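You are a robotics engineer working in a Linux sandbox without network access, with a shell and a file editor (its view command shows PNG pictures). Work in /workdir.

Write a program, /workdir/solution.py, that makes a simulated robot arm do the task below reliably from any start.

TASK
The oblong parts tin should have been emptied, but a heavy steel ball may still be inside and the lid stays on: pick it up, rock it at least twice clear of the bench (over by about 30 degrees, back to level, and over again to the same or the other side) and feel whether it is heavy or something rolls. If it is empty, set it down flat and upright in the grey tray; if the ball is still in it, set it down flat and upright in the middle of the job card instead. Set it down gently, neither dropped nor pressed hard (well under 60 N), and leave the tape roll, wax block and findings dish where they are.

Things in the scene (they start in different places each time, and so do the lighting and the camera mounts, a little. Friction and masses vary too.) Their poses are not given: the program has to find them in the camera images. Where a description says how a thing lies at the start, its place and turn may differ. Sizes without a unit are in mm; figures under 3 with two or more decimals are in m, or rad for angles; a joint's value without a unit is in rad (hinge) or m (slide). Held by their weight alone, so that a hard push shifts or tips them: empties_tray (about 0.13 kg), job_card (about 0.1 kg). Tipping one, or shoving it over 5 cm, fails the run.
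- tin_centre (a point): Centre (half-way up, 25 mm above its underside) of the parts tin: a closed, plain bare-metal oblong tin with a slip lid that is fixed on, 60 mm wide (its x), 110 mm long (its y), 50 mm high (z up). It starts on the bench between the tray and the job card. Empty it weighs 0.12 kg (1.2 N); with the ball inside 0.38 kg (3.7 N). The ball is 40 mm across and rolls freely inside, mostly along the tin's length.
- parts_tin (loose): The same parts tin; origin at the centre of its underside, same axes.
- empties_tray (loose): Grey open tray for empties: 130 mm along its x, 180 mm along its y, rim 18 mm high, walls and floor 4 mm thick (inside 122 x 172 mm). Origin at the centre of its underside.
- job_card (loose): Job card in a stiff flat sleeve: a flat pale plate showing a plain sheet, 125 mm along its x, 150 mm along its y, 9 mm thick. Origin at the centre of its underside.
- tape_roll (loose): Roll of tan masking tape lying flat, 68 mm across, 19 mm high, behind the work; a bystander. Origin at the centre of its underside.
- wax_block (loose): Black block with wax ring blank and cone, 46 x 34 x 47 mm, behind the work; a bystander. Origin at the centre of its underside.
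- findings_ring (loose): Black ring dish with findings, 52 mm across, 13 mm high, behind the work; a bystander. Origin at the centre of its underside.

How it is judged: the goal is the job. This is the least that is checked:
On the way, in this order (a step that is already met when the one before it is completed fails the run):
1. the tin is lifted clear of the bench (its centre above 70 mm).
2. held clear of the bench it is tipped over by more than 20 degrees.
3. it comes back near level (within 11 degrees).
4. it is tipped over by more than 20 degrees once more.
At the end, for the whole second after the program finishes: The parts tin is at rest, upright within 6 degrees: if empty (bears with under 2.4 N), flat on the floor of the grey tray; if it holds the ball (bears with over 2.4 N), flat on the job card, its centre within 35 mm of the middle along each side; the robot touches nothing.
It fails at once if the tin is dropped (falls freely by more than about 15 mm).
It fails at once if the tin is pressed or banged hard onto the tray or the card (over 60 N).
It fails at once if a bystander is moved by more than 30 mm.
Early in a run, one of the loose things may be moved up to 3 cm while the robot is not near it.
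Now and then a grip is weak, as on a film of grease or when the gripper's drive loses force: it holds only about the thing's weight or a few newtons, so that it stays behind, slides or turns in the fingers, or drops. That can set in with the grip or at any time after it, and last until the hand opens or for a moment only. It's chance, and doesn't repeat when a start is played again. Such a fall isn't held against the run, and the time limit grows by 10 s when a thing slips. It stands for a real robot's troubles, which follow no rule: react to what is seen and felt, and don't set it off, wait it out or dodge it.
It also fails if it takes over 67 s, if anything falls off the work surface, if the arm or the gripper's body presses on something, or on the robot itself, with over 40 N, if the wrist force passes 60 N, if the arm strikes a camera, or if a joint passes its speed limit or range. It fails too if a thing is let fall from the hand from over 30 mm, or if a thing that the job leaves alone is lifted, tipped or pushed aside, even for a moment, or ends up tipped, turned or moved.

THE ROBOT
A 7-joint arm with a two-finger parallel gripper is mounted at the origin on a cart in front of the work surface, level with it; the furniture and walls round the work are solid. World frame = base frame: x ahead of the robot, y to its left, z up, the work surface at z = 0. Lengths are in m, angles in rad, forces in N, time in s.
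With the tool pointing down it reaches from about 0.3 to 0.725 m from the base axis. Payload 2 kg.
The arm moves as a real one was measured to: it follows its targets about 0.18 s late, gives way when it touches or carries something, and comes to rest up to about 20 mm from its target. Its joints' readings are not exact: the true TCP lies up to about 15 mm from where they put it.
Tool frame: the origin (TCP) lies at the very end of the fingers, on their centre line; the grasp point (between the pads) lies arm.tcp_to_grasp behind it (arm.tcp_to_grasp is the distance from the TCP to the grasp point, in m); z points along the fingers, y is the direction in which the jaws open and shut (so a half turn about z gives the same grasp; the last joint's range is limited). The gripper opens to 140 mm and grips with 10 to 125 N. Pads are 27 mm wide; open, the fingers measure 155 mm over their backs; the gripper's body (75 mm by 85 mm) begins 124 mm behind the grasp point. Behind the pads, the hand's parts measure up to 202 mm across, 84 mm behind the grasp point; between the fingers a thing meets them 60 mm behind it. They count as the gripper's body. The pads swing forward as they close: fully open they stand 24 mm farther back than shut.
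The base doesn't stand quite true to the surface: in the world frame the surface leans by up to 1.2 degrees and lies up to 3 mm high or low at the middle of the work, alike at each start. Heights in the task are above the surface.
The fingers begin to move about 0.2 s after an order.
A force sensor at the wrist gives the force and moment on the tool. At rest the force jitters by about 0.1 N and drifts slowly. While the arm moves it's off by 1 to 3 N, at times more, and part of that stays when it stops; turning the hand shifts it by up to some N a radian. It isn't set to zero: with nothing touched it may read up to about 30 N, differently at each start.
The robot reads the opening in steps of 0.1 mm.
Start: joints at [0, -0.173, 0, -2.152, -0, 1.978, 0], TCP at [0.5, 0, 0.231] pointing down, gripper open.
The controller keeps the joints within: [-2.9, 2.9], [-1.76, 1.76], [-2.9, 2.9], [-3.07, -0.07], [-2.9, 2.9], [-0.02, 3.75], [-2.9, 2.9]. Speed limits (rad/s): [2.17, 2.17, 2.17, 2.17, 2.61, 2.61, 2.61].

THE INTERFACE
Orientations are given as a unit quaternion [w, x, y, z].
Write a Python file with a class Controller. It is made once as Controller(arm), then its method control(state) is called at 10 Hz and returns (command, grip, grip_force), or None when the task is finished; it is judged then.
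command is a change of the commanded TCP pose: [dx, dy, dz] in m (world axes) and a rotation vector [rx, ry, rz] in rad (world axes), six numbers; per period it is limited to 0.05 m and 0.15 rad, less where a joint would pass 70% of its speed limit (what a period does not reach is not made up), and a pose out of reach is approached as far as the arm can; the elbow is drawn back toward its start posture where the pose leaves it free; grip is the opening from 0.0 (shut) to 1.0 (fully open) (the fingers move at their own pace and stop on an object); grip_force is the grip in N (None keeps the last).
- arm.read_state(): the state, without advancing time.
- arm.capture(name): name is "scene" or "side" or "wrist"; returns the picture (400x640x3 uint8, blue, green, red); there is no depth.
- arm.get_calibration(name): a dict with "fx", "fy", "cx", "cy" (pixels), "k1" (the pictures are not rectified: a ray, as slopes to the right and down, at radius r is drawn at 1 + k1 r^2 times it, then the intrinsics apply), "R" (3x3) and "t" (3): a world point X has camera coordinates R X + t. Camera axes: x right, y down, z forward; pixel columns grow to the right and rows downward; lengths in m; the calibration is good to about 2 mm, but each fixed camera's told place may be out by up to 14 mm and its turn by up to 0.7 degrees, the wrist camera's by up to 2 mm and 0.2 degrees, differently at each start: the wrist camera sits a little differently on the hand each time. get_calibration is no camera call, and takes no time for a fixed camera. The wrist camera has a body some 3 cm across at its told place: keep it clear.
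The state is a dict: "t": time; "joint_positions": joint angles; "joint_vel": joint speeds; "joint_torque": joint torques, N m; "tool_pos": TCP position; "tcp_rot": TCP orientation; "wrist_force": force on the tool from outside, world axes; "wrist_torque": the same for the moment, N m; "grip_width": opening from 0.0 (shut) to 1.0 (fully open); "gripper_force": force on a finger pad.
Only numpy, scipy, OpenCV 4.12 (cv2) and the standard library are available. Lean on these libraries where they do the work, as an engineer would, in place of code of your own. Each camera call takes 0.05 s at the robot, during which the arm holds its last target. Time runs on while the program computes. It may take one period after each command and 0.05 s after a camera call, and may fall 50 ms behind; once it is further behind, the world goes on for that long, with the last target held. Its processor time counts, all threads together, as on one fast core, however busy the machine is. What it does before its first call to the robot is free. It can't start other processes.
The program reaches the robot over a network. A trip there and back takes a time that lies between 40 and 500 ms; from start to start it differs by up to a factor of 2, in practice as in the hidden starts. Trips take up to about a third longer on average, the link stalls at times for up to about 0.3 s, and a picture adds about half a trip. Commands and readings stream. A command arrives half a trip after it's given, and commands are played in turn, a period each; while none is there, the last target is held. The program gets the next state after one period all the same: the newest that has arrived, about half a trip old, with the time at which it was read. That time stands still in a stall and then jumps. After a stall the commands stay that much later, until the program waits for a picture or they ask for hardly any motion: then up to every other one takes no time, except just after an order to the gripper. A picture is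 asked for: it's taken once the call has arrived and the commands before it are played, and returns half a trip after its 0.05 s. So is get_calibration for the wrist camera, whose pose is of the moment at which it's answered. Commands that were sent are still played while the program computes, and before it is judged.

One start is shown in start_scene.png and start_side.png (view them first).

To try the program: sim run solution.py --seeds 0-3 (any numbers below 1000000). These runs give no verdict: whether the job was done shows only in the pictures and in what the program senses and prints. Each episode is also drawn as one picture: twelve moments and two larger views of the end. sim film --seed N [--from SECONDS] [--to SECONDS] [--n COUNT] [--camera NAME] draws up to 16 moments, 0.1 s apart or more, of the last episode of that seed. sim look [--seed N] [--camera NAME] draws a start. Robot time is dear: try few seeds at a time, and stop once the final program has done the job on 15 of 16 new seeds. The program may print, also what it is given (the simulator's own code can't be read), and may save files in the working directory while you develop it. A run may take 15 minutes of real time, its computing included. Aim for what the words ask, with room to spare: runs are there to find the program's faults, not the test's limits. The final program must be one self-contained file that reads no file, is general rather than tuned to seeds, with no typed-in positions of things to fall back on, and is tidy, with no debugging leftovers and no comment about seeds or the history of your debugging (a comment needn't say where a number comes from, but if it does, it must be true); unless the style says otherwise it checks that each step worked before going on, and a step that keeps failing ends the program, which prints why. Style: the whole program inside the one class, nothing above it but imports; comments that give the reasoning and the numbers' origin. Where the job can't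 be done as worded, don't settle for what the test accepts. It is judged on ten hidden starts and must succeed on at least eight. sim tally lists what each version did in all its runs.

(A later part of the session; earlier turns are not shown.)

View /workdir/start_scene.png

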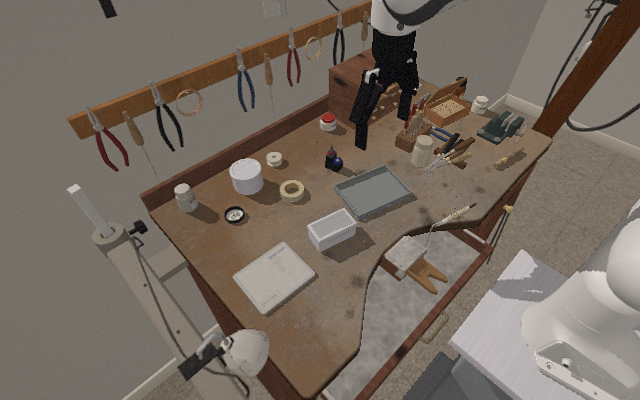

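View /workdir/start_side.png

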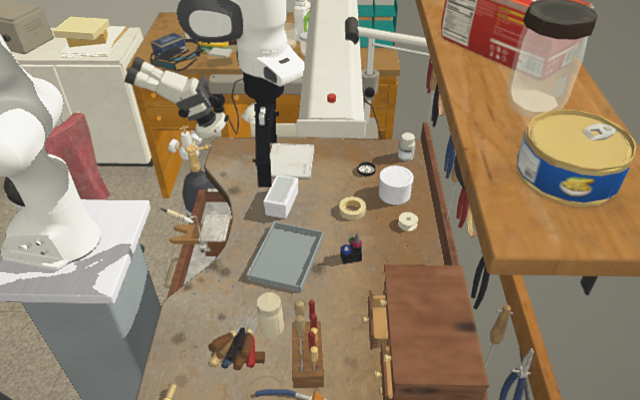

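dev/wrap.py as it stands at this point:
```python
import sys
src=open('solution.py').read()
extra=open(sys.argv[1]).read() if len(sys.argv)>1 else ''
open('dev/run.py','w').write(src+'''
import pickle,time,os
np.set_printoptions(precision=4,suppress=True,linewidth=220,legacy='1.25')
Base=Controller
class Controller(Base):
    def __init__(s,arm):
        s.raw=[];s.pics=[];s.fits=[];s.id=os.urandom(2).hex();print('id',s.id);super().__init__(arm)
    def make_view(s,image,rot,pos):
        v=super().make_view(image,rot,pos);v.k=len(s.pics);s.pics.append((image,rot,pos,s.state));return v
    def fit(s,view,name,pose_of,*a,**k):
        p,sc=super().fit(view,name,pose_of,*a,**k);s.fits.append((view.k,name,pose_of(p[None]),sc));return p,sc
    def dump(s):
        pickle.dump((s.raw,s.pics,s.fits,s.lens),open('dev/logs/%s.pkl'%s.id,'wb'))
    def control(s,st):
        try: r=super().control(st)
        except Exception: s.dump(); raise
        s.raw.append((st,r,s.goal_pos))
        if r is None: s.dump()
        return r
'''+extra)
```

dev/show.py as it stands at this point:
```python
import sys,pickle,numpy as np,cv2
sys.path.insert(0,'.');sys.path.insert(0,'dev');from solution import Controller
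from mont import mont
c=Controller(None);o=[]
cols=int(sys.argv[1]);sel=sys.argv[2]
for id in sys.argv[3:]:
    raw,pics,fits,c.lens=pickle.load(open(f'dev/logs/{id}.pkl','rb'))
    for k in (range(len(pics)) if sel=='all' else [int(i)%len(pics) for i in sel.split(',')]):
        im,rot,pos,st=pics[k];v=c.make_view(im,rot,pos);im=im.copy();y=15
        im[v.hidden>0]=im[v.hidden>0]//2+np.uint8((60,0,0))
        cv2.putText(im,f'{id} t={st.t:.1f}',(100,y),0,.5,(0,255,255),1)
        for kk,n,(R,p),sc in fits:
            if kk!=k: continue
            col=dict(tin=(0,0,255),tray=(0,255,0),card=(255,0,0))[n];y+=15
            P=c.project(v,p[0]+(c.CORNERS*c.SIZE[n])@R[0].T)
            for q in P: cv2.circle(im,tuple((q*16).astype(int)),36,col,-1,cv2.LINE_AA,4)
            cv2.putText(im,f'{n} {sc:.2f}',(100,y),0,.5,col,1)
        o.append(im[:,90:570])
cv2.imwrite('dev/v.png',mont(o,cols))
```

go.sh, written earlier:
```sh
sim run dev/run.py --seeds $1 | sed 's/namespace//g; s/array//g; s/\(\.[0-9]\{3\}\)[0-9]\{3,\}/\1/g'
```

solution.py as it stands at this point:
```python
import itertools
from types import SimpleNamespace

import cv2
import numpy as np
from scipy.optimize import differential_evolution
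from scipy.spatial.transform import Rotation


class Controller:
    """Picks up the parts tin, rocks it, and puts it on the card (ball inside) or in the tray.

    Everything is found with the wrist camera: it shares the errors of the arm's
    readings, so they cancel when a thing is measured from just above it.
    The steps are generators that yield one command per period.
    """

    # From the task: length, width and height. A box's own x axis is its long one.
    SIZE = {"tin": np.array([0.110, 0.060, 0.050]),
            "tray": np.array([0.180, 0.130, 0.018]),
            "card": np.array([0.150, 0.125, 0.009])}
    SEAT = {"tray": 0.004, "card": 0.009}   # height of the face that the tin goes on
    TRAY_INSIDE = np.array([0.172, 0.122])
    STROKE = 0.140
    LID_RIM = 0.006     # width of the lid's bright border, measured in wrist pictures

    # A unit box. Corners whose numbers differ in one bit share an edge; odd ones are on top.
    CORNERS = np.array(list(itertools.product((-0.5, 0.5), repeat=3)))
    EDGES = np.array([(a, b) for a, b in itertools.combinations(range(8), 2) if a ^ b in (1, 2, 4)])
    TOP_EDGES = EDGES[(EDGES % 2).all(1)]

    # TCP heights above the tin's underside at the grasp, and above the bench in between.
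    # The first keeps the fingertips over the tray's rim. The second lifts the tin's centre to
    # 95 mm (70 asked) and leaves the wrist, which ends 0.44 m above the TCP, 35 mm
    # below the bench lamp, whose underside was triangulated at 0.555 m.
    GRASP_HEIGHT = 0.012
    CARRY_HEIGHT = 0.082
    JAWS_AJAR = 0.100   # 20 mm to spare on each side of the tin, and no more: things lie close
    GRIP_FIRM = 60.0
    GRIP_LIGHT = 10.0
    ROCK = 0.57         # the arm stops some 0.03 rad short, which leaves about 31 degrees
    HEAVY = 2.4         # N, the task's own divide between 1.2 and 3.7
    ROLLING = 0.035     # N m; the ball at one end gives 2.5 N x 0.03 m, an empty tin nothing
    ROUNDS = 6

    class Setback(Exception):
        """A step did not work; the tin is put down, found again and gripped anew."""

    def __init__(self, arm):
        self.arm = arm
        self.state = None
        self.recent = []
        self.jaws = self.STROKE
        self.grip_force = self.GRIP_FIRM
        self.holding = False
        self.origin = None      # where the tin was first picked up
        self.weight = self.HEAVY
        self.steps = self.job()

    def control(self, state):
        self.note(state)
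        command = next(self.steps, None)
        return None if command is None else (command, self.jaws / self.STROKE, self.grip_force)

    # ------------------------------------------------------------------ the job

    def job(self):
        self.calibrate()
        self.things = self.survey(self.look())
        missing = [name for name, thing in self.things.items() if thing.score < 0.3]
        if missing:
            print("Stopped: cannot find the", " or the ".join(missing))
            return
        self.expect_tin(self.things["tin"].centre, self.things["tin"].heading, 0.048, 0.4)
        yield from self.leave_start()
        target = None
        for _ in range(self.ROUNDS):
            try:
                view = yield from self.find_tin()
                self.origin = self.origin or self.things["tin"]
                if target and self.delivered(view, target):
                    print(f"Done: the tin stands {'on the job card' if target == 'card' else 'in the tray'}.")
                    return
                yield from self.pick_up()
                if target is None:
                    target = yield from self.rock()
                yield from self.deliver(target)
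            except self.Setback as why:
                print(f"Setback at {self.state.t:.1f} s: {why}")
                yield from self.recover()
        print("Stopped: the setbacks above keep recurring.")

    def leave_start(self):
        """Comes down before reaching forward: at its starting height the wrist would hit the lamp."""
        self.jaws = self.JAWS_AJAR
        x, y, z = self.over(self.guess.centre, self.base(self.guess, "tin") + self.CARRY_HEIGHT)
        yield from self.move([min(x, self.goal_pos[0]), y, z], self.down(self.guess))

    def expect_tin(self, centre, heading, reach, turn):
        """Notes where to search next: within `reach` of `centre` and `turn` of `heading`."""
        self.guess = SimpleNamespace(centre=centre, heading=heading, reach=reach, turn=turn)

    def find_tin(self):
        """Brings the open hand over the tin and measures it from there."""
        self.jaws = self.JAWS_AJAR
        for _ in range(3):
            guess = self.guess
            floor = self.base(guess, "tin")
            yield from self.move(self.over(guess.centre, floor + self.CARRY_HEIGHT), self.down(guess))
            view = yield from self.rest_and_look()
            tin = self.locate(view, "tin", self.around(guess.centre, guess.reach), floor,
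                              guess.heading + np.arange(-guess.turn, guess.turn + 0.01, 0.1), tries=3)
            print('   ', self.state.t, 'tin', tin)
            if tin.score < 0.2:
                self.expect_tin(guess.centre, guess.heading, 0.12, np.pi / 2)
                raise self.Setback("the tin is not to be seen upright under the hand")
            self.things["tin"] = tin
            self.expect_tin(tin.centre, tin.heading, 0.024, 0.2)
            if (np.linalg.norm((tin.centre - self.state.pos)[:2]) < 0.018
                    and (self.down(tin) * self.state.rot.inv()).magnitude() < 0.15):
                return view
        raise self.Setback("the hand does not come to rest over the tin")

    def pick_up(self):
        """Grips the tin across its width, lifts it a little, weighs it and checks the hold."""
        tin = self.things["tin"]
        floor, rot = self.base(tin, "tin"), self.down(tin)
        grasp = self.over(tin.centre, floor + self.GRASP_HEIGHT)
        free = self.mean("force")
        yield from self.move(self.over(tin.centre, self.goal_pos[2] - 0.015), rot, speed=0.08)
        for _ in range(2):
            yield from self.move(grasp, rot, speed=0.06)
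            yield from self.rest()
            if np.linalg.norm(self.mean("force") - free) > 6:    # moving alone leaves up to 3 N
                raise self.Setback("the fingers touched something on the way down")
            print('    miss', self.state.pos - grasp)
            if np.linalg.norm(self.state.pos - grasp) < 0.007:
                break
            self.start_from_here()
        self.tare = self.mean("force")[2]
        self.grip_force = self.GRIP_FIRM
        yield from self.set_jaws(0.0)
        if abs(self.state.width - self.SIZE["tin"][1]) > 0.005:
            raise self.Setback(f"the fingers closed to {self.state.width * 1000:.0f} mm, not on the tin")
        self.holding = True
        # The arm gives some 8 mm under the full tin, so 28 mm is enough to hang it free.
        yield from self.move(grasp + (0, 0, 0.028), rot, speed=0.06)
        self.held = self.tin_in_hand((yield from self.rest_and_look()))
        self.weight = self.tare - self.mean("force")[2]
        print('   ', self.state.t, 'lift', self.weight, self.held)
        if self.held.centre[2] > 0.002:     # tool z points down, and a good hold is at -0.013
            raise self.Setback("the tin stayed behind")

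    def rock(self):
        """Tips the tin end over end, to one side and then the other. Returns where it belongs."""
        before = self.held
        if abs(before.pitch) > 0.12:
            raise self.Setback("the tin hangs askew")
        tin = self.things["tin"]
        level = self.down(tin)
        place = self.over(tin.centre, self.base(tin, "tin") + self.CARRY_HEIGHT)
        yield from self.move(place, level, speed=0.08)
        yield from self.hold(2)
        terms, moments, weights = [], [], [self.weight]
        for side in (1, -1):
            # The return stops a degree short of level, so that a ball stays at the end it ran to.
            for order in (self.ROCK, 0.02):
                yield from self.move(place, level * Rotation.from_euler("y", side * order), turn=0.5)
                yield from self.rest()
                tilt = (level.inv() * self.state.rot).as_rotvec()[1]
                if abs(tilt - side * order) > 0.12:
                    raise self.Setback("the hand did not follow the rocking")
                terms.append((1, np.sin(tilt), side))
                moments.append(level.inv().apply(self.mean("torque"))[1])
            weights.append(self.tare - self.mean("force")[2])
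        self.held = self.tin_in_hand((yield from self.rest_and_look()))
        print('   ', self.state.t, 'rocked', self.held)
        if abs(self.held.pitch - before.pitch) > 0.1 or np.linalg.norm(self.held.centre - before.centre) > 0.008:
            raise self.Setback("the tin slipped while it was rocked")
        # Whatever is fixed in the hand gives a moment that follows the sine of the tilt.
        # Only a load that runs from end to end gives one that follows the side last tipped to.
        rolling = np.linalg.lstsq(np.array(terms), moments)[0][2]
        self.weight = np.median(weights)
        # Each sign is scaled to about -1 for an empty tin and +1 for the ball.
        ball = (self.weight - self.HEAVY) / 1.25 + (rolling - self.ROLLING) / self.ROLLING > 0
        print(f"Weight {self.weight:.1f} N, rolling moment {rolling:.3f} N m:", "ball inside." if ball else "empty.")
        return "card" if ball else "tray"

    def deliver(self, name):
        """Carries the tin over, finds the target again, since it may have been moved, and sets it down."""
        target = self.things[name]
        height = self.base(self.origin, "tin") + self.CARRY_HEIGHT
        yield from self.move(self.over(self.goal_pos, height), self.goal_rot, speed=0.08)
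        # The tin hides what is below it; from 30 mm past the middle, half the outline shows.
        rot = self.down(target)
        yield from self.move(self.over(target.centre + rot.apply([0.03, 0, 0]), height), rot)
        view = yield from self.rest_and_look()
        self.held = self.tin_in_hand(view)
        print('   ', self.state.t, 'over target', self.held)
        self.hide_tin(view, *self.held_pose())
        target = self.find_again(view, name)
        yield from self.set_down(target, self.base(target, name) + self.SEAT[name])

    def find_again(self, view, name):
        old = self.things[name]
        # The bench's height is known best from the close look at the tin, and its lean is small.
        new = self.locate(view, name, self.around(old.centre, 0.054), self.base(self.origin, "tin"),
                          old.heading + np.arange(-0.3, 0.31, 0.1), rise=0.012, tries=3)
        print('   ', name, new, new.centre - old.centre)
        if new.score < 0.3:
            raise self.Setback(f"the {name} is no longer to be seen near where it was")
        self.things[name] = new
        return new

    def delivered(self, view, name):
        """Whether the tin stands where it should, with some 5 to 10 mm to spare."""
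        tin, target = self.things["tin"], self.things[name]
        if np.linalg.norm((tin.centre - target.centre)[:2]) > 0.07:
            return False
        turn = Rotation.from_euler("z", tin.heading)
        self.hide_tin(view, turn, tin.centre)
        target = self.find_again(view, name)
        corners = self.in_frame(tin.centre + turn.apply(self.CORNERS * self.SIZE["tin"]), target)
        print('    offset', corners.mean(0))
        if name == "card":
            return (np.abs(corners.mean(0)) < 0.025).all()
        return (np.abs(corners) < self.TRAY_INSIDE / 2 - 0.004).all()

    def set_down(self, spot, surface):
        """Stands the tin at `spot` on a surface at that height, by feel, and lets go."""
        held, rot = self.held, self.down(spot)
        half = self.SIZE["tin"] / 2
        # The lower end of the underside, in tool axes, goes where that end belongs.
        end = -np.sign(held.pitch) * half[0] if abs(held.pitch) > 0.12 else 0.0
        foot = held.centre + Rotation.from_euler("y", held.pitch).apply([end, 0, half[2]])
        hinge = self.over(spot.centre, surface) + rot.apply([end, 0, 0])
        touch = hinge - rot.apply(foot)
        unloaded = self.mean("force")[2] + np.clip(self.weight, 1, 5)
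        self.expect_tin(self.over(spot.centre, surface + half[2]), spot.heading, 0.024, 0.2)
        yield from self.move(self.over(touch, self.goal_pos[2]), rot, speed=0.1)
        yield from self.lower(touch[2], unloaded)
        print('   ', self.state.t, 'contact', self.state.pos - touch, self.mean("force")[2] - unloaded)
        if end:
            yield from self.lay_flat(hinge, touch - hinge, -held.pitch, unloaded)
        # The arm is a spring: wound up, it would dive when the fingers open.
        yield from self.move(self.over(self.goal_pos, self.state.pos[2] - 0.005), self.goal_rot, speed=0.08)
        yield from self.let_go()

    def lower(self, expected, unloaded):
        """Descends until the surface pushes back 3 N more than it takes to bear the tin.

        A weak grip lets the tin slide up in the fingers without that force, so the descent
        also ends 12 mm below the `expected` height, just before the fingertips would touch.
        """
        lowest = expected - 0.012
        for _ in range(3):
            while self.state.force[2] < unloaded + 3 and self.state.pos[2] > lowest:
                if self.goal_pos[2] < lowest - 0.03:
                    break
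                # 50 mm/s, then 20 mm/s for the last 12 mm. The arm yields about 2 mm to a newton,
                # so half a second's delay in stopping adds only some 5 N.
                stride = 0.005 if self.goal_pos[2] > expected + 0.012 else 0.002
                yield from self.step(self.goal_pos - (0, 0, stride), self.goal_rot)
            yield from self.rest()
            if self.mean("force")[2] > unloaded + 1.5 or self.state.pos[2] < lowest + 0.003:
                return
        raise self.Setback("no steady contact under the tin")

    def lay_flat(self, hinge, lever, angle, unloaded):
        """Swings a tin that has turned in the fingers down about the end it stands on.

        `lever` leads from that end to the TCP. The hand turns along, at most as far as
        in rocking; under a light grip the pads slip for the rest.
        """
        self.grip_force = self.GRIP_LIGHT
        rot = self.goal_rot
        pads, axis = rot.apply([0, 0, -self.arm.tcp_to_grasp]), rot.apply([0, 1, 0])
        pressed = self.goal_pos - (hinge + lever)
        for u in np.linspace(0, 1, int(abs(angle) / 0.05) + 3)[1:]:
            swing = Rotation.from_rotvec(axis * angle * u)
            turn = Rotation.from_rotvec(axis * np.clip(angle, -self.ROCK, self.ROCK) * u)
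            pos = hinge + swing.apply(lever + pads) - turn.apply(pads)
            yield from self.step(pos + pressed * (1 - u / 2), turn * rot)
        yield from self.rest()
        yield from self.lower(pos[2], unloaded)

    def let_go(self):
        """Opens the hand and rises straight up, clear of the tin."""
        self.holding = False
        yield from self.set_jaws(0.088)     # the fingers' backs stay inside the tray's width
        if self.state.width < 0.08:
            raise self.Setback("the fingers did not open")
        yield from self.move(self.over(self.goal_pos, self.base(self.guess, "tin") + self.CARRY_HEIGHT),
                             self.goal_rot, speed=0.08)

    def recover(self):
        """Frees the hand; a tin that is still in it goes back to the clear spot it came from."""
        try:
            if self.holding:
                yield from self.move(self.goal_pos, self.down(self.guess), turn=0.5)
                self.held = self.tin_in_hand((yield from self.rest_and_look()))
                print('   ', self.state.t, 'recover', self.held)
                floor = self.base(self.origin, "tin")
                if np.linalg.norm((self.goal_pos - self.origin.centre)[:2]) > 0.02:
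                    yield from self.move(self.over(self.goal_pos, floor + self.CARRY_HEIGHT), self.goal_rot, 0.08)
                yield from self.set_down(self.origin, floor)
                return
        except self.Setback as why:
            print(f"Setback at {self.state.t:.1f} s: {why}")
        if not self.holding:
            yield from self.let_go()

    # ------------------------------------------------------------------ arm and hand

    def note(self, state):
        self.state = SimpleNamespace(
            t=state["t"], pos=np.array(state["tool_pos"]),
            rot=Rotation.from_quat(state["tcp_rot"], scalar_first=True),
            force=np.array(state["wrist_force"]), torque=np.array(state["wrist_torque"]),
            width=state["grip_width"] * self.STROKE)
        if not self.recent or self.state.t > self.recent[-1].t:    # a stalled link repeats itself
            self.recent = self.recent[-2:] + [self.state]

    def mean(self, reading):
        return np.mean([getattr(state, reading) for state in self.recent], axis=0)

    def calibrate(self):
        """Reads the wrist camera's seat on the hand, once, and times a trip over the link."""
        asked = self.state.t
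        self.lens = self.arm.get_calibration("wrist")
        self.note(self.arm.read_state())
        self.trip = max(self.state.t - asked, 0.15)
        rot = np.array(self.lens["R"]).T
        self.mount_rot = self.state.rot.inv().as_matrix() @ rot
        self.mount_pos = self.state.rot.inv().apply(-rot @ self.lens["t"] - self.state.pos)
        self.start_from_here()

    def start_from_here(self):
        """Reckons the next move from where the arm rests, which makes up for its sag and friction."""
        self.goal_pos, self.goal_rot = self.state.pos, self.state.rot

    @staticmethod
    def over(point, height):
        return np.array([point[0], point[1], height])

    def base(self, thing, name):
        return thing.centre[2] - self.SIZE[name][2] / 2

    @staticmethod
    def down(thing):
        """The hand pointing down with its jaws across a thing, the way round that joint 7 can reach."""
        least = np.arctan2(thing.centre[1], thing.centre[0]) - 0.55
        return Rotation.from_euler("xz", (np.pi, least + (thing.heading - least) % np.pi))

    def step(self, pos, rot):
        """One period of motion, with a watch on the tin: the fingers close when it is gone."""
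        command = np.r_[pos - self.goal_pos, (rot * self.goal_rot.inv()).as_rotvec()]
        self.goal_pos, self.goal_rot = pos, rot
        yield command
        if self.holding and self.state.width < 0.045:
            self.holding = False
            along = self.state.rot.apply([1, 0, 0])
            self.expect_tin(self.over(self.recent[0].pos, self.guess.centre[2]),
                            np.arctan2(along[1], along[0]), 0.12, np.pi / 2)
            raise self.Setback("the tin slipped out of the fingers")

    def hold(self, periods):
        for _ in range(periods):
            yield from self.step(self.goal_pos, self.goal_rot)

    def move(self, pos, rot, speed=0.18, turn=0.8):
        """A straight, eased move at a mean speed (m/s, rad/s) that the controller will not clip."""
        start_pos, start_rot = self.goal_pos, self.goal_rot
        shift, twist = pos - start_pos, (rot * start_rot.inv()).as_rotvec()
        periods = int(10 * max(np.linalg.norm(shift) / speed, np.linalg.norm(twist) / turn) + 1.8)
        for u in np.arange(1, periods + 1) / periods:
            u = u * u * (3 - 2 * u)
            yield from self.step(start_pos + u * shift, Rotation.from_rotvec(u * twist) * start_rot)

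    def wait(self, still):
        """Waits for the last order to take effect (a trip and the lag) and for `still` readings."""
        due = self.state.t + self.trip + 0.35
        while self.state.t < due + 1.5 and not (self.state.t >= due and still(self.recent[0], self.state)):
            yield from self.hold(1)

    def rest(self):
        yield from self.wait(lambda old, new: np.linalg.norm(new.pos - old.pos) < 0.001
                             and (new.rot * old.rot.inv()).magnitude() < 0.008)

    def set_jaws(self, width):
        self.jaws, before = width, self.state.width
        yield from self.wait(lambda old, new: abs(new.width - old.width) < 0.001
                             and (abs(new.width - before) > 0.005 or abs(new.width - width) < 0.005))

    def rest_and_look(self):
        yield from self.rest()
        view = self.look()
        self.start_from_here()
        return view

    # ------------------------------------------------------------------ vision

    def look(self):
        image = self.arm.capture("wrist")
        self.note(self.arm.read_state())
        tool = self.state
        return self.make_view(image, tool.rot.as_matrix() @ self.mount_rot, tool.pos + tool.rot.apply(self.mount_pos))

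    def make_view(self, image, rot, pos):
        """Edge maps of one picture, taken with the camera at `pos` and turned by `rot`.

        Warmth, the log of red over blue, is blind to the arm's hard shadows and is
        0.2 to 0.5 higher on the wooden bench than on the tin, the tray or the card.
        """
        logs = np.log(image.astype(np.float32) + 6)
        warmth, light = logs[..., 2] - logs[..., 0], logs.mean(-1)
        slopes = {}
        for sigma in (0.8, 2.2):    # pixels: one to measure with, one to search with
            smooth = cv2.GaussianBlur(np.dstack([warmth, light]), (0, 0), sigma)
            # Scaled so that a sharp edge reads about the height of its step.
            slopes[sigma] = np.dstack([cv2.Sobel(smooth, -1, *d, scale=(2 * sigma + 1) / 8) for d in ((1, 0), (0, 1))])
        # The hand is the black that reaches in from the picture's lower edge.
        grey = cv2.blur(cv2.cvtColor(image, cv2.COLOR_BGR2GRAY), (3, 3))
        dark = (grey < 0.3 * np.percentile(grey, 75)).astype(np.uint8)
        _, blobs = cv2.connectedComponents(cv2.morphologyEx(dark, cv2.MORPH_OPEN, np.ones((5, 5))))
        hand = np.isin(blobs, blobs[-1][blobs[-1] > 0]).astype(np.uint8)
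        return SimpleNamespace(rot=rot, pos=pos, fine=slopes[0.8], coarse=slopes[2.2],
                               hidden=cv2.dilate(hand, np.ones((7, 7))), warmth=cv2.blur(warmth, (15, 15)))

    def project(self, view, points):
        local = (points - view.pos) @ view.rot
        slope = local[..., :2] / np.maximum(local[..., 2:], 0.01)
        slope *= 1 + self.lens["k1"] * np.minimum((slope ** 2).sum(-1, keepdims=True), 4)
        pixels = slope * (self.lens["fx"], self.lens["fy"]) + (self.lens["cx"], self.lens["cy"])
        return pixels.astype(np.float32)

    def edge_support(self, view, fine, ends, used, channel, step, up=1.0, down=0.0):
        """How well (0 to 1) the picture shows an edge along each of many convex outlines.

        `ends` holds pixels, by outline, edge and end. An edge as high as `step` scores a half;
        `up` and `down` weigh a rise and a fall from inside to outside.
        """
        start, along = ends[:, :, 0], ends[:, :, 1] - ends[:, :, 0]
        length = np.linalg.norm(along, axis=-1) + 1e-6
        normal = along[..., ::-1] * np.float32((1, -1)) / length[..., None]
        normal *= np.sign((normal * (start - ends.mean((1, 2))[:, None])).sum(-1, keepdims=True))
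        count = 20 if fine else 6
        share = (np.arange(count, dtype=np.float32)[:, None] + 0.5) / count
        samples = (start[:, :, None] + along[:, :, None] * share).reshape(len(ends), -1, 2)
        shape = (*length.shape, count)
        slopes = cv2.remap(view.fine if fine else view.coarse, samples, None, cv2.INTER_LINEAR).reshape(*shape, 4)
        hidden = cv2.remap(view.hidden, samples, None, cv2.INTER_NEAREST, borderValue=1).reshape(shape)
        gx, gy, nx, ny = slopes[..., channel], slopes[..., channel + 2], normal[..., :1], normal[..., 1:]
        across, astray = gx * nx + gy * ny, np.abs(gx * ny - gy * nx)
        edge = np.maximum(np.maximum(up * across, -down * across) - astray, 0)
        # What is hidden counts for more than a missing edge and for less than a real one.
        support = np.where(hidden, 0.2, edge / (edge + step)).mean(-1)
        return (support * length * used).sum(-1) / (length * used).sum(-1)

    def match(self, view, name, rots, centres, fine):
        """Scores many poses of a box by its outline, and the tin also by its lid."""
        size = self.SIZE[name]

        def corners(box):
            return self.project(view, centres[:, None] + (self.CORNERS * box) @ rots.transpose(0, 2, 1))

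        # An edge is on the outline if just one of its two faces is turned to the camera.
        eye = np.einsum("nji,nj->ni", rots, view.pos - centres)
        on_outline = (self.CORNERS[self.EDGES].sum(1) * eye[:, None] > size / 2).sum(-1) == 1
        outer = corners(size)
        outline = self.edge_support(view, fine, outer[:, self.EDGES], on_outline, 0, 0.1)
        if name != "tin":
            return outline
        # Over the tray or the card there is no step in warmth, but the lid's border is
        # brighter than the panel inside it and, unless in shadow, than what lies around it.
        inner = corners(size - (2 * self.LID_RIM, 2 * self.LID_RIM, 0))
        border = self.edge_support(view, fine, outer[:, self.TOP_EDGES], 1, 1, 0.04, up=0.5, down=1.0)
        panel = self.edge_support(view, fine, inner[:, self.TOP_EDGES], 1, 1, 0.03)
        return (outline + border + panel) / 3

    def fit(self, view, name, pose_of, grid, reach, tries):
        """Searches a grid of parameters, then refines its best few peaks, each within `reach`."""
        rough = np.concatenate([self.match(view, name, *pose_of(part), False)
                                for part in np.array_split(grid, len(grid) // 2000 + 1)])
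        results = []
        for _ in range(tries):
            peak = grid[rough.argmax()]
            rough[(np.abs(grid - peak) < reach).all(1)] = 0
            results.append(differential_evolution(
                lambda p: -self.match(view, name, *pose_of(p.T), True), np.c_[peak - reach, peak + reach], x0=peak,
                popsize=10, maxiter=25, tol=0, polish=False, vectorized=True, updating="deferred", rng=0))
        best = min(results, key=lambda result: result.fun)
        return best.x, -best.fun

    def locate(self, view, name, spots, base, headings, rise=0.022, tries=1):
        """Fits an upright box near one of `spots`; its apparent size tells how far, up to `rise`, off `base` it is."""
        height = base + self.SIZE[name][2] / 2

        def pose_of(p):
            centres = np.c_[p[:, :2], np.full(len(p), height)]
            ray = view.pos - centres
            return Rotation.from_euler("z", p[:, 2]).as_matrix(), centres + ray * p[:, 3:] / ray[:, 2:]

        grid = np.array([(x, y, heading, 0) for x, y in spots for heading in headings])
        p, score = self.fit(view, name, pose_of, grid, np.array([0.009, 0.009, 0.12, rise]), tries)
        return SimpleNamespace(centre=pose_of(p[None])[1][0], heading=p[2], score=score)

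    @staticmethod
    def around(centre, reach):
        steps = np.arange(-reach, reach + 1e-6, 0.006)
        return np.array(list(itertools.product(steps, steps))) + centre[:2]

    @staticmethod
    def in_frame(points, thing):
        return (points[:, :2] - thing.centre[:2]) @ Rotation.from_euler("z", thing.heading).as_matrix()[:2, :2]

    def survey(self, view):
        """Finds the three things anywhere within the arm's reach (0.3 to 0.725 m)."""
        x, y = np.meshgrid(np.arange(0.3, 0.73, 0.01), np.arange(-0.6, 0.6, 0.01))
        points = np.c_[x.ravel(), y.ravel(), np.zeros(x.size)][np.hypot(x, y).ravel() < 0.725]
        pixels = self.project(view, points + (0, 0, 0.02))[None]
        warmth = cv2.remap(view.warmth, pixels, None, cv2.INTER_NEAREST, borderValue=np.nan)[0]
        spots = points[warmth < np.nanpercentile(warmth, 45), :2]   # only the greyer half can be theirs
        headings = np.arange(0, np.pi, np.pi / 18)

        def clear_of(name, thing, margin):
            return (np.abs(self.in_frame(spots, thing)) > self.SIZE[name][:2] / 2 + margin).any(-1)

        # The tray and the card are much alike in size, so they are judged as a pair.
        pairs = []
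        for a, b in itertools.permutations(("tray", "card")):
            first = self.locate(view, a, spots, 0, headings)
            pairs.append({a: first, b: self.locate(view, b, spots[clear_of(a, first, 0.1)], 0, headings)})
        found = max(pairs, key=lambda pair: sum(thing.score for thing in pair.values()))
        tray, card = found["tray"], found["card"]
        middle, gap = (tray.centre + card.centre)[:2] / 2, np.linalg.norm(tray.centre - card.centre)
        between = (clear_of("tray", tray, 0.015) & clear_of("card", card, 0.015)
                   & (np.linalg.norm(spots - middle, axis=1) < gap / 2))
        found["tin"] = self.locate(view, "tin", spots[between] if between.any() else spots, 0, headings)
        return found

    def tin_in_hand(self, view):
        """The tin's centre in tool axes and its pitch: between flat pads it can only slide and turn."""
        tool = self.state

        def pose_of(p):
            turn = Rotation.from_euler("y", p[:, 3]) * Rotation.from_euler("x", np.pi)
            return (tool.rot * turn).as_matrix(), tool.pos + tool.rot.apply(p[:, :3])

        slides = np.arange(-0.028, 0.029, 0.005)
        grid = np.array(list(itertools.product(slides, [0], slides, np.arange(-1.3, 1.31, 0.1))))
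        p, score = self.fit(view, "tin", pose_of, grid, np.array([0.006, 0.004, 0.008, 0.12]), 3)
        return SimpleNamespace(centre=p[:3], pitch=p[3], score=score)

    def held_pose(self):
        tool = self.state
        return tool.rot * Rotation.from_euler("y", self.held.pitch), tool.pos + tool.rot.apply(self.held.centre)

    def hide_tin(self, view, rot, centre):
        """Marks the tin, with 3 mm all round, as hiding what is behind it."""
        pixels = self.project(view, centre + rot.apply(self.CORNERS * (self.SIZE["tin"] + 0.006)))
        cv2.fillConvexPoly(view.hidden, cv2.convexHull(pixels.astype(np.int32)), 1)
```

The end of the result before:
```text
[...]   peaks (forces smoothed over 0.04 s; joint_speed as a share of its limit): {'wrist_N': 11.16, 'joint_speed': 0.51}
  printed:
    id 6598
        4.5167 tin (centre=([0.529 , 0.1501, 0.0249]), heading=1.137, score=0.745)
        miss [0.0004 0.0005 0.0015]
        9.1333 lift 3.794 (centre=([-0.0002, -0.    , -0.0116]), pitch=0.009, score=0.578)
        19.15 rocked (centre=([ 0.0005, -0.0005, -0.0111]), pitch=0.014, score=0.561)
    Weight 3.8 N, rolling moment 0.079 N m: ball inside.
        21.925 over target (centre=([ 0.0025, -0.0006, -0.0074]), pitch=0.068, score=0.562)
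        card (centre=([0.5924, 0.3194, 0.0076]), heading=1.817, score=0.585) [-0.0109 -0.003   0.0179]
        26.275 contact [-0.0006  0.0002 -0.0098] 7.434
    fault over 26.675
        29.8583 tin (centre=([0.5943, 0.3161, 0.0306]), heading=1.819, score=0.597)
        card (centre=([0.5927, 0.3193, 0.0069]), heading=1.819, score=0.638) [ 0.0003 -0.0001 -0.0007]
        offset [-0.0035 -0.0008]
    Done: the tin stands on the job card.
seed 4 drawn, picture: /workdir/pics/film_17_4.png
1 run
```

```bash
cd /workdir; python3 - <<'E'
s=open('solution.py').read()
def rep(a,b,n=1):
    global s
    assert s.count(a)==n,a
    s=s.replace(a,b)
rep('''    def tin_in_hand(self, view):
        """The tin's centre in tool axes and its pitch: between flat pads it can only slide and turn."""
''','''    def tin_in_hand(self, view, before=None):
        """The tin's centre in tool axes and its pitch: between flat pads it can only slide and turn.

        Against the pale card the fit is loose, so the pose from `before` stands unless clearly beaten.
        """
''')
rep('''0.008, 0.12]), 3)
''','''0.008, 0.12]), 3)
        if before and score < 0.06 + self.match(view, "tin", *pose_of(np.r_[before.centre, before.pitch][None]), True)[0]:
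            return before
''')
rep("self.held = self.tin_in_hand(view)","self.held = self.tin_in_hand(view, self.held)")
rep('''self.tin_in_hand((yield from self.rest_and_look()))
                print('   ', self.state.t, 'recover\'''','''self.tin_in_hand((yield from self.rest_and_look()), self.held)
                print('   ', self.state.t, 'recover\'''')
open('solution.py','w').write(s)
E
f(){ sed "s/@T@/$1/;s/@W@/$2/;s/@D@/$3/" dev/fault.py > dev/f.py; python3 dev/wrap.py dev/f.py; sh dev/go.sh $4; }
f 3.2 0.0606 100 4
```

```text
seed 4: ran (58.96 s, 2.06 s of it while the program computed)
  peaks (forces smoothed over 0.04 s; joint_speed as a share of its limit): {'wrist_N': 14.5, 'joint_speed': 0.73}
  printed:
    id 45ab
        4.3917 tin (centre=([0.529 , 0.1502, 0.0247]), heading=1.137, score=0.744)
        miss [0.0004 0.0005 0.0014]
        8.9167 lift 3.408 (centre=([-0.0002, -0.0004, -0.0109]), pitch=0.009, score=0.579)
        19.1417 rocked (centre=([-0.0123, -0.0005,  0.0342]), pitch=-0.586, score=0.339)
    Setback at 19.1 s: the tin slipped while it was rocked
        20.8417 recover (centre=([-0.0123, -0.0005,  0.0342]), pitch=-0.586, score=0.339)
        23.8167 contact [-0.0058 -0.0026 -0.0214] -3.602
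    fault over 27.2167
        30.7083 tin (centre=([0.526 , 0.1462, 0.0252]), heading=1.167, score=0.747)
        miss [-0.007  -0.0015  0.0019]
        miss [0.0041 0.0012 0.0021]
        36.5333 lift 3.470 (centre=([-0.0022, -0.    , -0.0113]), pitch=0.003, score=0.597)
        46.7583 rocked (centre=([-0.0018, -0.    , -0.0105]), pitch=0.008, score=0.584)
    Weight 3.5 N, rolling moment 0.066 N m: ball inside.
        49.85 over target (centre=([-0.0018, -0.    , -0.0105]), pitch=0.008, score=0.584)
        card (centre=([0.5922, 0.3201, 0.008 ]), heading=1.817, score=0.584) [-0.0112 -0.0023  0.0183]
        53.8917 contact [ 0.0002  0.0009 -0.0058] 6.782
        57.3417 tin (centre=([0.5928, 0.3218, 0.0275]), heading=1.812, score=0.611)
        card (centre=([0.5928, 0.319 , 0.0074]), heading=1.819, score=0.645) [ 0.0006 -0.0011 -0.0006]
        offset [ 0.0027 -0.0007]
    Done: the tin stands on the job card.
seed 4 drawn, picture: /workdir/pics/film_18_4.png
1 run
```

```bash
cd /workdir; python3 dev/show.py 3 2,3,4 45ab; sim film --seed 4 --from 11 --to 29 --n 16 --camera side; python3 -c "
import pickle,numpy as np
raw=pickle.load(open('dev/logs/45ab.pkl','rb'))[0]
for st,r,g in raw[85:250:4]: print('%.1f %.4f %.1f'%(st['t'],st['grip_width']*.14,st['gripper_force']),st['wrist_force'].round(1),st['tool_pos'].round(3),(st['joint_vel']/[2.17,2.17,2.17,2.17,2.61,2.61,2.61]).round(2))
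"
```

View /workdir/dev/v.png

```text
picture: /workdir/pics/part_0_4.png
10.8 0.0584 63.8 [-2.5 -1.4 -5.6] [0.529 0.151 0.083] [-0.03 -0.05 -0.03 -0.11  0.21  0.12 -0.21]
11.2 0.0606 0.0 [-2.8 -2.  -1.5] [0.532 0.153 0.087] [-0.05 -0.1  -0.05 -0.17  0.46  0.1  -0.47]
11.6 0.0606 0.0 [-3.3 -2.3 -3.3] [0.528 0.15  0.09 ] [-0.03 -0.   -0.03 -0.06  0.26  0.   -0.27]
12.0 0.0606 0.0 [-2.8 -1.9 -2.5] [0.528 0.148 0.089] [ 0. -0.  0. -0.  0. -0.  0.]
12.4 0.0606 0.0 [-2.6 -1.9 -2.6] [0.528 0.148 0.089] [ 0. -0.  0.  0.  0.  0. -0.]
12.8 0.0606 0.0 [-3.  -1.9 -2.6] [0.519 0.146 0.087] [ 0.   -0.01  0.1   0.07 -0.46 -0.    0.47]
13.2 0.0606 0.0 [-2.4 -1.6 -2.5] [0.52  0.148 0.097] [ 0.06  0.06  0.04  0.16 -0.35 -0.16  0.36]
13.6 0.0606 0.0 [-2.5 -0.9 -1.8] [0.524 0.15  0.095] [ 0.01  0.06  0.    0.06 -0.03 -0.03  0.03]
14.0 0.0606 0.0 [-2.6 -1.3 -1.5] [0.526 0.15  0.093] [-0. -0. -0.  0. -0. -0.  0.]
14.3 0.0606 0.0 [-2.7 -1.5 -1.7] [0.526 0.15  0.093] [ 0.   -0.   -0.    0.01 -0.02 -0.02  0.01]
14.8 0.0606 0.0 [-2.6 -1.9 -1.5] [0.519 0.146 0.096] [ 0.1   0.12  0.    0.21 -0.17 -0.22  0.17]
15.1 0.0606 0.0 [-2.5 -0.5 -1.1] [0.515 0.148 0.097] [ 0.12  0.25  0.    0.33 -0.13 -0.29  0.12]
15.6 0.0606 0.0 [-2.3 -0.6 -1. ] [0.519 0.152 0.089] [ 0.07  0.14 -0.04  0.17 -0.02 -0.1   0.01]
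15.9 0.0606 0.0 [-2.  -0.5 -0.8] [0.526 0.151 0.088] [ 0.01  0.   -0.02  0.01  0.   -0.01  0.  ]
16.4 0.0606 0.0 [-2.7 -0.8 -1.1] [0.528 0.15  0.09 ] [ 0.02  0.   -0.02 -0.    0.    0.    0.  ]
16.8 0.0606 0.0 [-2.2 -0.4 -0.9] [0.529 0.148 0.091] [ 0.01  0.   -0.01  0.    0.   -0.    0.  ]
17.2 0.0606 0.0 [-2.5  0.4 -0.9] [0.538 0.154 0.087] [-0.07 -0.19 -0.01 -0.25  0.09  0.25 -0.06]
17.5 0.0606 0.0 [-2.7 -0.8 -0.7] [0.543 0.15  0.091] [-0.12 -0.24 -0.   -0.34  0.14  0.27 -0.15]
18.0 0.0606 0.0 [-2.9 -1.8 -1.3] [0.531 0.144 0.093] [-0.01 -0.05  0.   -0.08  0.02  0.04 -0.02]
18.4 0.0606 0.0 [-2.7 -1.6 -1.5] [0.528 0.144 0.092] [-0. -0.  0. -0. -0.  0.  0.]
18.8 0.0606 0.0 [-2.6 -1.4 -1.3] [0.528 0.145 0.092] [-0.01 -0.    0.01 -0.   -0.    0.   -0.  ]
19.7 0.0606 0.0 [-2.5 -1.4 -0.9] [0.529 0.146 0.092] [-0.01 -0.01  0.   -0.03  0.05  0.06 -0.03]
20.1 0.0606 0.0 [-2.5 -1.8 -1.8] [0.529 0.144 0.091] [-0.01 -0.02  0.01 -0.02  0.    0.   -0.  ]
20.5 0.0606 0.0 [-2.6 -1.6 -1.4] [0.528 0.146 0.092] [-0.01  0.    0.01 -0.   -0.    0.    0.  ]
21.4 0.0606 0.0 [-2.6 -1.7 -1.7] [0.528 0.146 0.092] [ 0.   -0.    0.01 -0.    0.    0.   -0.  ]
21.8 0.0606 0.0 [-2.9 -0.8 -1.4] [0.532 0.172 0.096] [0.02 0.04 0.03 0.06 0.   0.   0.03]
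22.2 0.0606 0.0 [-2.5 -0.9 -1.7] [0.534 0.178 0.09 ] [-0.    0.02 -0.    0.    0.    0.01  0.  ]
22.6 0.0606 0.0 [-2.7 -1.2 -1.4] [0.536 0.179 0.082] [-0.    0.02  0.   -0.    0.    0.01  0.  ]
23.0 0.0606 0.0 [-2.9 -1.  -1.4] [0.537 0.179 0.074] [-0.    0.02 -0.   -0.    0.    0.01  0.  ]
23.4 0.0606 0.0 [-2.9 -1.2 -1.6] [0.538 0.179 0.067] [-0.    0.02  0.    0.   -0.    0.02 -0.  ]
23.8 0.0606 0.0 [-2.8 -1.5 -1.6] [0.539 0.179 0.064] [-0.  0. -0. -0. -0.  0.  0.]
24.2 0.0606 0.0 [-2.7 -0.6 -1.2] [0.54  0.182 0.064] [-0.01 -0.    0.   -0.04  0.1   0.1  -0.02]
24.6 0.0606 0.0 [-2.4 -0.6 -2.2] [0.545 0.175 0.056] [-0.11 -0.1   0.02 -0.17  0.3   0.13 -0.33]
25.0 0.0606 1.3 [-2.2 -2.   0.1] [0.538 0.164 0.058] [-0.08 -0.05  0.01 -0.1   0.42  0.03 -0.43]
25.4 0.0606 3.6 [-2.9  0.9  4.1] [0.536 0.155 0.06 ] [-0.09 -0.    0.   -0.05  0.35 -0.07 -0.38]
25.8 0.0606 3.6 [-3.  -0.   4.4] [0.536 0.15  0.06 ] [ 0. -0. -0.  0.  0.  0. -0.]
26.2 0.0606 3.8 [-3.3 -0.2  4.7] [0.536 0.15  0.06 ] [-0.   -0.   -0.   -0.    0.01 -0.   -0.01]
26.6 0.0606 6.8 [-6.3 -2.5 11. ] [0.536 0.15  0.06 ] [-0.   -0.    0.   -0.    0.02 -0.   -0.02]
27.0 0.0606 7.0 [-6.1 -2.4 10.9] [0.536 0.15  0.06 ] [ 0. -0. -0.  0.  0.  0.  0.]
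27.4 0.0606 3.2 [-3.9 -0.6  3.2] [0.536 0.15  0.061] [-0. -0.  0. -0. -0. -0.  0.]
27.8 0.0877 0.0 [-3.2 -1.5 -2.8] [0.532 0.148 0.058] [-0.01  0.   -0.   -0.02 -0.01  0.   -0.  ]
28.2 0.0880 0.0 [-3.1 -1.9 -2.8] [0.529 0.147 0.056] [ 0. -0.  0. -0. -0.  0. -0.]
```

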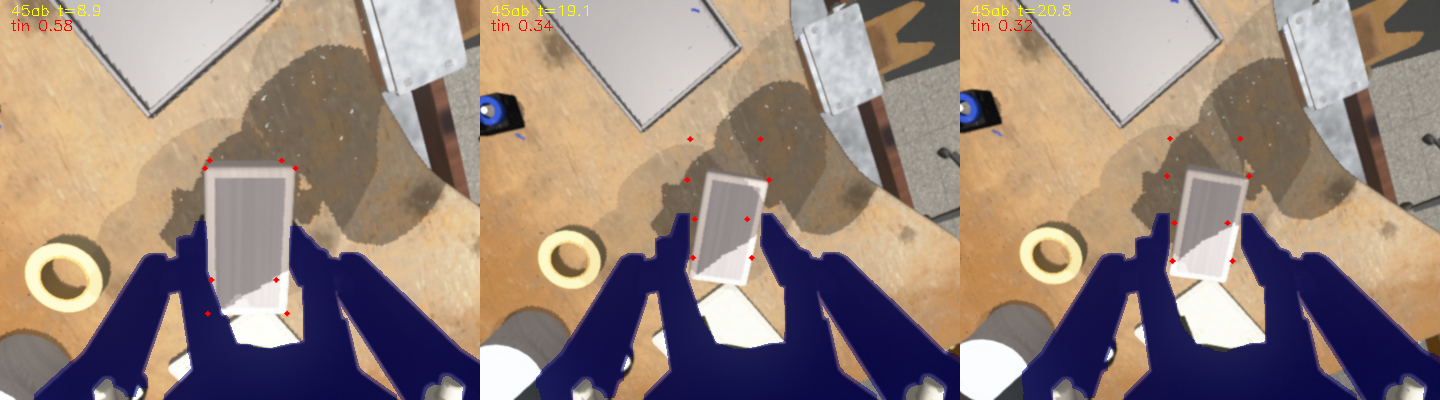

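```bash
cd /workdir; python3 - <<'E'
s=open('solution.py').read()
def rep(a,b,n=1):
    global s
    assert s.count(a)==n,a
    s=s.replace(a,b)
rep('''        level = self.down(tin)
        place = self.over(tin.centre, self.base(tin, "tin") + self.CARRY_HEIGHT)
        yield from self.move(place, level, speed=0.08)
        yield from self.hold(2)
''','''        place = self.over(tin.centre, self.base(tin, "tin") + self.CARRY_HEIGHT)
        yield from self.move(place, self.down(tin), speed=0.08)
        # Tipping toward or away from the base would line the hand up with the forearm,
        # where joints 5 and 7 race; so the tin is first turned to lie roughly crosswise.
        crosswise = np.arctan2(place[1], place[0]) + np.pi / 2
        skew = np.clip((tin.heading - crosswise + np.pi / 2) % np.pi - np.pi / 2, -0.4, 0.4)
        level = Rotation.from_euler("xz", (np.pi, crosswise + skew))
        yield from self.move(place, level)
        yield from self.hold(1)
''')
rep('''        self.holding = True
''','''        if self.state.pinch < self.GRIP_FIRM / 3:
            raise self.Setback(f"the pads press with only {self.state.pinch:.0f} N")
        self.holding = True
        depth = self.state.pos[2] - tin.centre[2]
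''')
rep('''        if self.held.centre[2] > 0.002:     # tool z points down, and a good hold is at -0.013
''','''        if self.held.centre[2] - depth > 0.008:     # the fit itself is good to about 3 mm
            yield from self.set_down(tin, floor)
''')
rep('''* self.STROKE)
        if not''','''* self.STROKE, pinch=state["gripper_force"])
        if not''')
rep('''                yield from self.move(self.goal_pos, self.down(self.guess), turn=0.5)
''','''                upright = self.down(SimpleNamespace(centre=self.goal_pos, heading=self.hand_heading()))
                yield from self.move(self.goal_pos, upright, turn=0.5)
''')
rep('''            along = self.state.rot.apply([1, 0, 0])
            self.expect_tin(self.over(self.recent[0].pos, self.guess.centre[2]),
                            np.arctan2(along[1], along[0]), 0.12, np.pi / 2)
''','''            self.expect_tin(self.over(self.recent[0].pos, self.guess.centre[2]), self.hand_heading(), 0.12, np.pi / 2)
''')
rep('''    def step(self, pos, rot):''','''    def hand_heading(self):
        along = self.state.rot.apply([1, 0, 0])
        return np.arctan2(along[1], along[0])

    def step(self, pos, rot):''')
rep('''                if np.linalg.norm((self.goal_pos - self.origin.centre)[:2]) > 0.02:
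                    yield from self.move(self.over(self.goal_pos, floor + self.CARRY_HEIGHT), self.goal_rot, 0.08)
''','''                if np.linalg.norm((self.goal_pos - self.origin.centre)[:2]) > 0.02:
                    yield from self.move(self.over(self.goal_pos, floor + self.CARRY_HEIGHT), upright, speed=0.08)
''')
open('solution.py','w').write(s)
E
f(){ sed "s/@T@/$1/;s/@W@/$2/;s/@D@/$3/" dev/fault.py > dev/f.py; python3 dev/wrap.py dev/f.py; sh dev/go.sh $4; }
f 3.2 0.0603 100 21; python3 dev/wrap.py; sh dev/go.sh 12-19 > dev/out2.txt; cut -c1-150 dev/out2.txt
```

```text
seed 21: ran (33.08 s, 1.61 s of it while the program computed)
  peaks (forces smoothed over 0.04 s; joint_speed as a share of its limit): {'wrist_N': 9.68, 'joint_speed': 0.41}
  printed:
    id 392c
        4.0833 tin (centre=([0.5637, 0.1072, 0.0279]), heading=0.734, score=0.730)
        miss [-0.0043 -0.0011  0.0031]
        8.65 lift 3.788 (centre=([ 0.0045, -0.0003, -0.0094]), pitch=0.036, score=0.571)
        20.8333 rocked (centre=([ 0.0051, -0.001 , -0.0089]), pitch=0.049, score=0.561)
    Weight 3.7 N, rolling moment 0.080 N m: ball inside.
        23.45 over target (centre=([ 0.0051, -0.001 , -0.0089]), pitch=0.049, score=0.561)
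        card (centre=([ 0.546 , -0.0659,  0.0152]), heading=1.652, score=0.503) [ 0.0204  0.0007 -0.0011]
        27.8917 contact [-0.0016  0.0023 -0.017 ] 4.968
    fault over 28.1667
        31.5 tin (centre=([ 0.5435, -0.059 ,  0.0262]), heading=1.647, score=0.463)
        card (centre=([ 0.5461, -0.066 ,  0.0146]), heading=1.646, score=0.591) [ 0.0001 -0.0001 -0.0006]
        offset [0.0072 0.002 ]
    Done: the tin stands on the job card.
seed 21 drawn, picture: /workdir/pics/film_19_21.png
1 run
seed 12: ran (31.37 s, 1.58 s of it while the program computed)
  peaks (forces smoothed over 0.04 s; joint_speed as a share of its limit): {'wrist_N': 7.48, 'joint_speed': 0.43}
  printed:
    id 305a
        5.4083 tin (centre=([0.5096, 0.1419, 0.0289]), heading=2.239, score=0.677)
        miss [0.0044 0.0025 0.0001]
        9.7917 lift 1.255 (centre=([ 0.0029, -0.0005, -0.012 ]), pitch=-0.010, score=0.568)
        19.825 rocked (centre=([ 0.0026,  0.    , -0.0132]), pitch=-0.015, score=0.562)
    Weight 1.2 N, rolling moment -0.001 N m: empty.
        22.6083 over target (centre=([ 0.0026,  0.    , -0.0132]), pitch=-0.015, score=0.562)
        tray (centre=([ 0.5342, -0.1262,  0.0216]), heading=1.726, score=0.458) [ 0.0205  0.0127 -0.0012]
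        26.2417 contact [ 0.0012  0.0008 -0.0029] 6.462
        29.7917 tin (centre=([ 0.536 , -0.1262,  0.036 ]), heading=1.700, score=0.445)
        tray (centre=([ 0.5342, -0.1272,  0.0192]), heading=1.725, score=0.583) [-0.     -0.001  -0.0024]
        offset [ 0.0007 -0.002 ]
    Done: the tin stands in the tray.
seed 13: ran (29.99 s, 1.57 s of it while the program computed)
  peaks (forces smoothed over 0.04 s; joint_speed as a share of its limit): {'wrist_N': 10.31, 'joint_speed': 0.43}
  printed:
    id 9883
        3.7417 tin (centre=([0.5149, 0.1686, 0.0279]), heading=1.102, score=0.720)
        miss [0.0026 0.001  0.0007]
        8.1 lift 3.678 (centre=([-0.0012, -0.0012, -0.0117]), pitch=0.007, score=0.547)
        18.575 rocked (centre=([-0.0011, -0.0011, -0.0119]), pitch=0.005, score=0.552)
    Weight 3.7 N, rolling moment 0.065 N m: ball inside.
        21.0583 over target (centre=([-0.0011, -0.0011, -0.0119]), pitch=0.005, score=0.552)
        card (centre=([ 0.4986, -0.1096,  0.0157]), heading=1.350, score=0.483) [ 0.0131 -0.0182 -0.0018]
        24.8833 contact [-0.0017  0.0017 -0.0021] 5.877
        28.4333 tin (centre=([ 0.4965, -0.108 ,  0.0379]), heading=1.348, score=0.500)
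        card (centre=([ 0.4987, -0.1107,  0.015 ]), heading=1.348, score=0.535) [ 0.0001 -0.0011 -0.0008]
        offset [0.0022 0.0028]
    Done: the tin stands on the job card.
seed 14: ran (29.11 s, 1.61 s of it while the program computed)
  peaks (forces smoothed over 0.04 s; joint_speed as a share of its limit): {'wrist_N': 7.83, 'joint_speed': 0.43}
  printed:
    id 80d0
        4.9583 tin (centre=([0.512 , 0.0711, 0.0286]), heading=2.077, score=0.656)
        miss [ 0.0047 -0.0014  0.0004]
        9.05 lift 1.239 (centre=([ 0.005 , -0.0007, -0.0123]), pitch=-0.011, score=0.609)
        18.7333 rocked (centre=([ 0.0054, -0.0009, -0.0113]), pitch=-0.007, score=0.608)
    Weight 1.2 N, rolling moment -0.013 N m: empty.
        21.1833 over target (centre=([ 0.0054, -0.0009, -0.0113]), pitch=-0.007, score=0.608)
        tray (centre=([ 0.5214, -0.1319,  0.0217]), heading=1.645, score=0.464) [-0.0013  0.0043 -0.0015]
        24.5083 contact [-0.0019  0.0017 -0.0053] 2.767
        27.5583 tin (centre=([ 0.5196, -0.131 ,  0.034 ]), heading=1.609, score=0.491)
        tray (centre=([ 0.5213, -0.1333,  0.0196]), heading=1.643, score=0.567) [-0.0001 -0.0014 -0.0022]
        offset [0.0025 0.0016]
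    Done: the tin stands in the tray.
seed 15: ran (30.89 s, 1.52 s of it while the program computed)
  peaks (forces smoothed over 0.04 s; joint_speed as a share of its limit): {'wrist_N': 11.23, 'joint_speed': 0.43}
  printed:
    id e3b8
        4.1583 tin (centre=([0.5357, 0.1432, 0.029 ]), heading=1.066, score=0.591)
        miss [-0.0012  0.      0.0017]
        8.7583 lift 3.553 (centre=([ 0.0012,  0.0016, -0.0113]), pitch=0.019, score=0.495)
        19.8333 rocked (centre=([ 0.0018,  0.0017, -0.0093]), pitch=0.031, score=0.503)
    Weight 3.7 N, rolling moment 0.087 N m: ball inside.
        22.3583 over target (centre=([ 0.0018,  0.0017, -0.0093]), pitch=0.031, score=0.503)
        card (centre=([ 0.5791, -0.0217,  0.0148]), heading=1.800, score=0.495) [-0.0008  0.0078 -0.0016]
        25.925 contact [ 0.0079  0.0042 -0.0026] 6.940
        29.3167 tin (centre=([ 0.5865, -0.019 ,  0.0386]), heading=1.797, score=0.429)
        card (centre=([ 0.579 , -0.0218,  0.0141]), heading=1.800, score=0.547) [-0.0001 -0.0001 -0.0007]
        offset [ 0.0011 -0.0079]
    Done: the tin stands on the job card.
seed 16: ran (29.03 s, 1.58 s of it while the program computed)
  peaks (forces smoothed over 0.04 s; joint_speed as a share of its limit): {'wrist_N': 8.4, 'joint_speed': 0.44}
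  printed:
    id 680b
        3.7833 tin (centre=([0.4745, 0.1333, 0.0276]), heading=1.422, score=0.629)
        miss [-0.0007  0.0022 -0.0007]
        8.2833 lift 1.330 (centre=([-0.0014,  0.    , -0.0143]), pitch=-0.003, score=0.530)
        18.3833 rocked (centre=([-0.0012,  0.0001, -0.0149]), pitch=-0.004, score=0.543)
    Weight 1.2 N, rolling moment 0.003 N m: empty.
        21.3 over target (centre=([-0.0012,  0.0001, -0.0149]), pitch=-0.004, score=0.543)
        tray (centre=([0.5856, 0.3638, 0.0146]), heading=1.350, score=0.545) [-0.0085  0.0334  0.011 ]
        24.525 contact [-0.0026 -0.0019 -0.0023] 2.235
        27.475 tin (centre=([0.5833, 0.3611, 0.0304]), heading=1.342, score=0.449)
        tray (centre=([0.5856, 0.3633, 0.0127]), heading=1.350, score=0.618) [-0.     -0.0005 -0.0019]
        offset [-0.0027  0.0017]
    Done: the tin stands in the tray.
seed 17: ran (29.57 s, 1.66 s of it while the program computed)
  peaks (forces smoothed over 0.04 s; joint_speed as a share of its limit): {'wrist_N': 9.04, 'joint_speed': 0.44}
  printed:
    id ed75
        3.7917 tin (centre=([0.4911, 0.0822, 0.0273]), heading=1.289, score=0.684)
        miss [-0.0003  0.0012 -0.0004]
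        8.3 lift 1.216 (centre=([-0.0005, -0.0001, -0.015 ]), pitch=-0.001, score=0.572)
        18.475 rocked (centre=([-0.0004, -0.    , -0.0141]), pitch=-0.005, score=0.579)
    Weight 1.3 N, rolling moment 0.001 N m: empty.
        21.3 over target (centre=([-0.0004, -0.    , -0.0141]), pitch=-0.005, score=0.579)
        tray (centre=([ 0.4468, -0.1467,  0.022 ]), heading=1.619, score=0.478) [ 0.0014  0.0014 -0.0005]
        24.8083 contact [-0.0003  0.0019 -0.0045] 5.510
        27.95 tin (centre=([ 0.4461, -0.1457,  0.0362]), heading=1.615, score=0.498)
        tray (centre=([ 0.4465, -0.1473,  0.02  ]), heading=1.622, score=0.553) [-0.0003 -0.0006 -0.002 ]
        offset [0.0016 0.0004]
    Done: the tin stands in the tray.
seed 18: ran (28.88 s, 1.54 s of it while the program computed)
  peaks (forces smoothed over 0.04 s; joint_speed as a share of its limit): {'wrist_N': 9.58, 'joint_speed': 0.43}
  printed:
    id edf9
        4.2417 tin (centre=([0.5289, 0.1261, 0.03  ]), heading=1.216, score=0.690)
        miss [0.0007 0.0014 0.0017]
        8.3333 lift 0.983 (centre=([-0.0005, -0.0003, -0.0099]), pitch=0.000, score=0.564)
        18.5417 rocked (centre=([-0.0004, -0.0003, -0.0102]), pitch=-0.004, score=0.543)
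    Weight 1.0 N, rolling moment -0.003 N m: empty.
        20.8833 over target (centre=([-0.0004, -0.0003, -0.0102]), pitch=-0.004, score=0.543)
        tray (centre=([0.468 , 0.2743, 0.0154]), heading=1.300, score=0.545) [-0.0074  0.005   0.0083]
        24.225 contact [ 0.0057  0.0042 -0.0038] 4.706
        27.325 tin (centre=([0.4735, 0.2785, 0.0293]), heading=1.295, score=0.508)
        tray (centre=([0.4679, 0.2748, 0.0145]), heading=1.300, score=0.683) [-0.0001  0.0005 -0.0008]
        offset [ 0.0051 -0.0044]
    Done: the tin stands in the tray.
seed 19: ran (30.52 s, 1.54 s of it while the program computed)
  peaks (forces smoothed over 0.04 s; joint_speed as a share of its limit): {'wrist_N': 9.46, 'joint_speed': 0.44}
  printed:
    id a52e
        3.9083 tin (centre=([0.5132, 0.1076, 0.0263]), heading=0.930, score=0.688)
        miss [ 0.004   0.0027 -0.0001]
        8.2 lift 1.114 (centre=([-0.0043,  0.0001, -0.0127]), pitch=0.001, score=0.546)
        19.375 rocked (centre=([-0.0045,  0.0005, -0.0135]), pitch=0.003, score=0.577)
    Weight 1.1 N, rolling moment -0.007 N m: empty.
        21.9 over target (centre=([-0.0045,  0.0005, -0.0135]), pitch=0.003, score=0.577)
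        tray (centre=([0.5379, 0.2601, 0.0136]), heading=1.514, score=0.543) [-0.0062  0.0067  0.0078]
        25.6333 contact [ 0.0022  0.0016 -0.0046] 6.579
        28.95 tin (centre=([0.5411, 0.2608, 0.0274]), heading=1.500, score=0.558)
        tray (centre=([0.5381, 0.26  , 0.0129]), heading=1.517, score=0.673) [ 0.0002 -0.0001 -0.0008]
        offset [ 0.0009 -0.003 ]
    Done: the tin stands in the tray.
seed 12 drawn, picture: /workdir/pics/film_27_12.png
seed 13 drawn, picture: /workdir/pics/film_27_13.png
seed 14 drawn, picture: /workdir/pics/film_27_14.png
seed 15 drawn, picture: /workdir/pics/film_27_15.png
seed 16 drawn, picture: /workdir/pics/film_27_16.png
seed 17 drawn, picture: /workdir/pics/film_27_17.png
seed 18 drawn, picture: /workdir/pics/film_27_18.png
seed 19 drawn, picture: /workdir/pics/film_27_19.png
8 run
```

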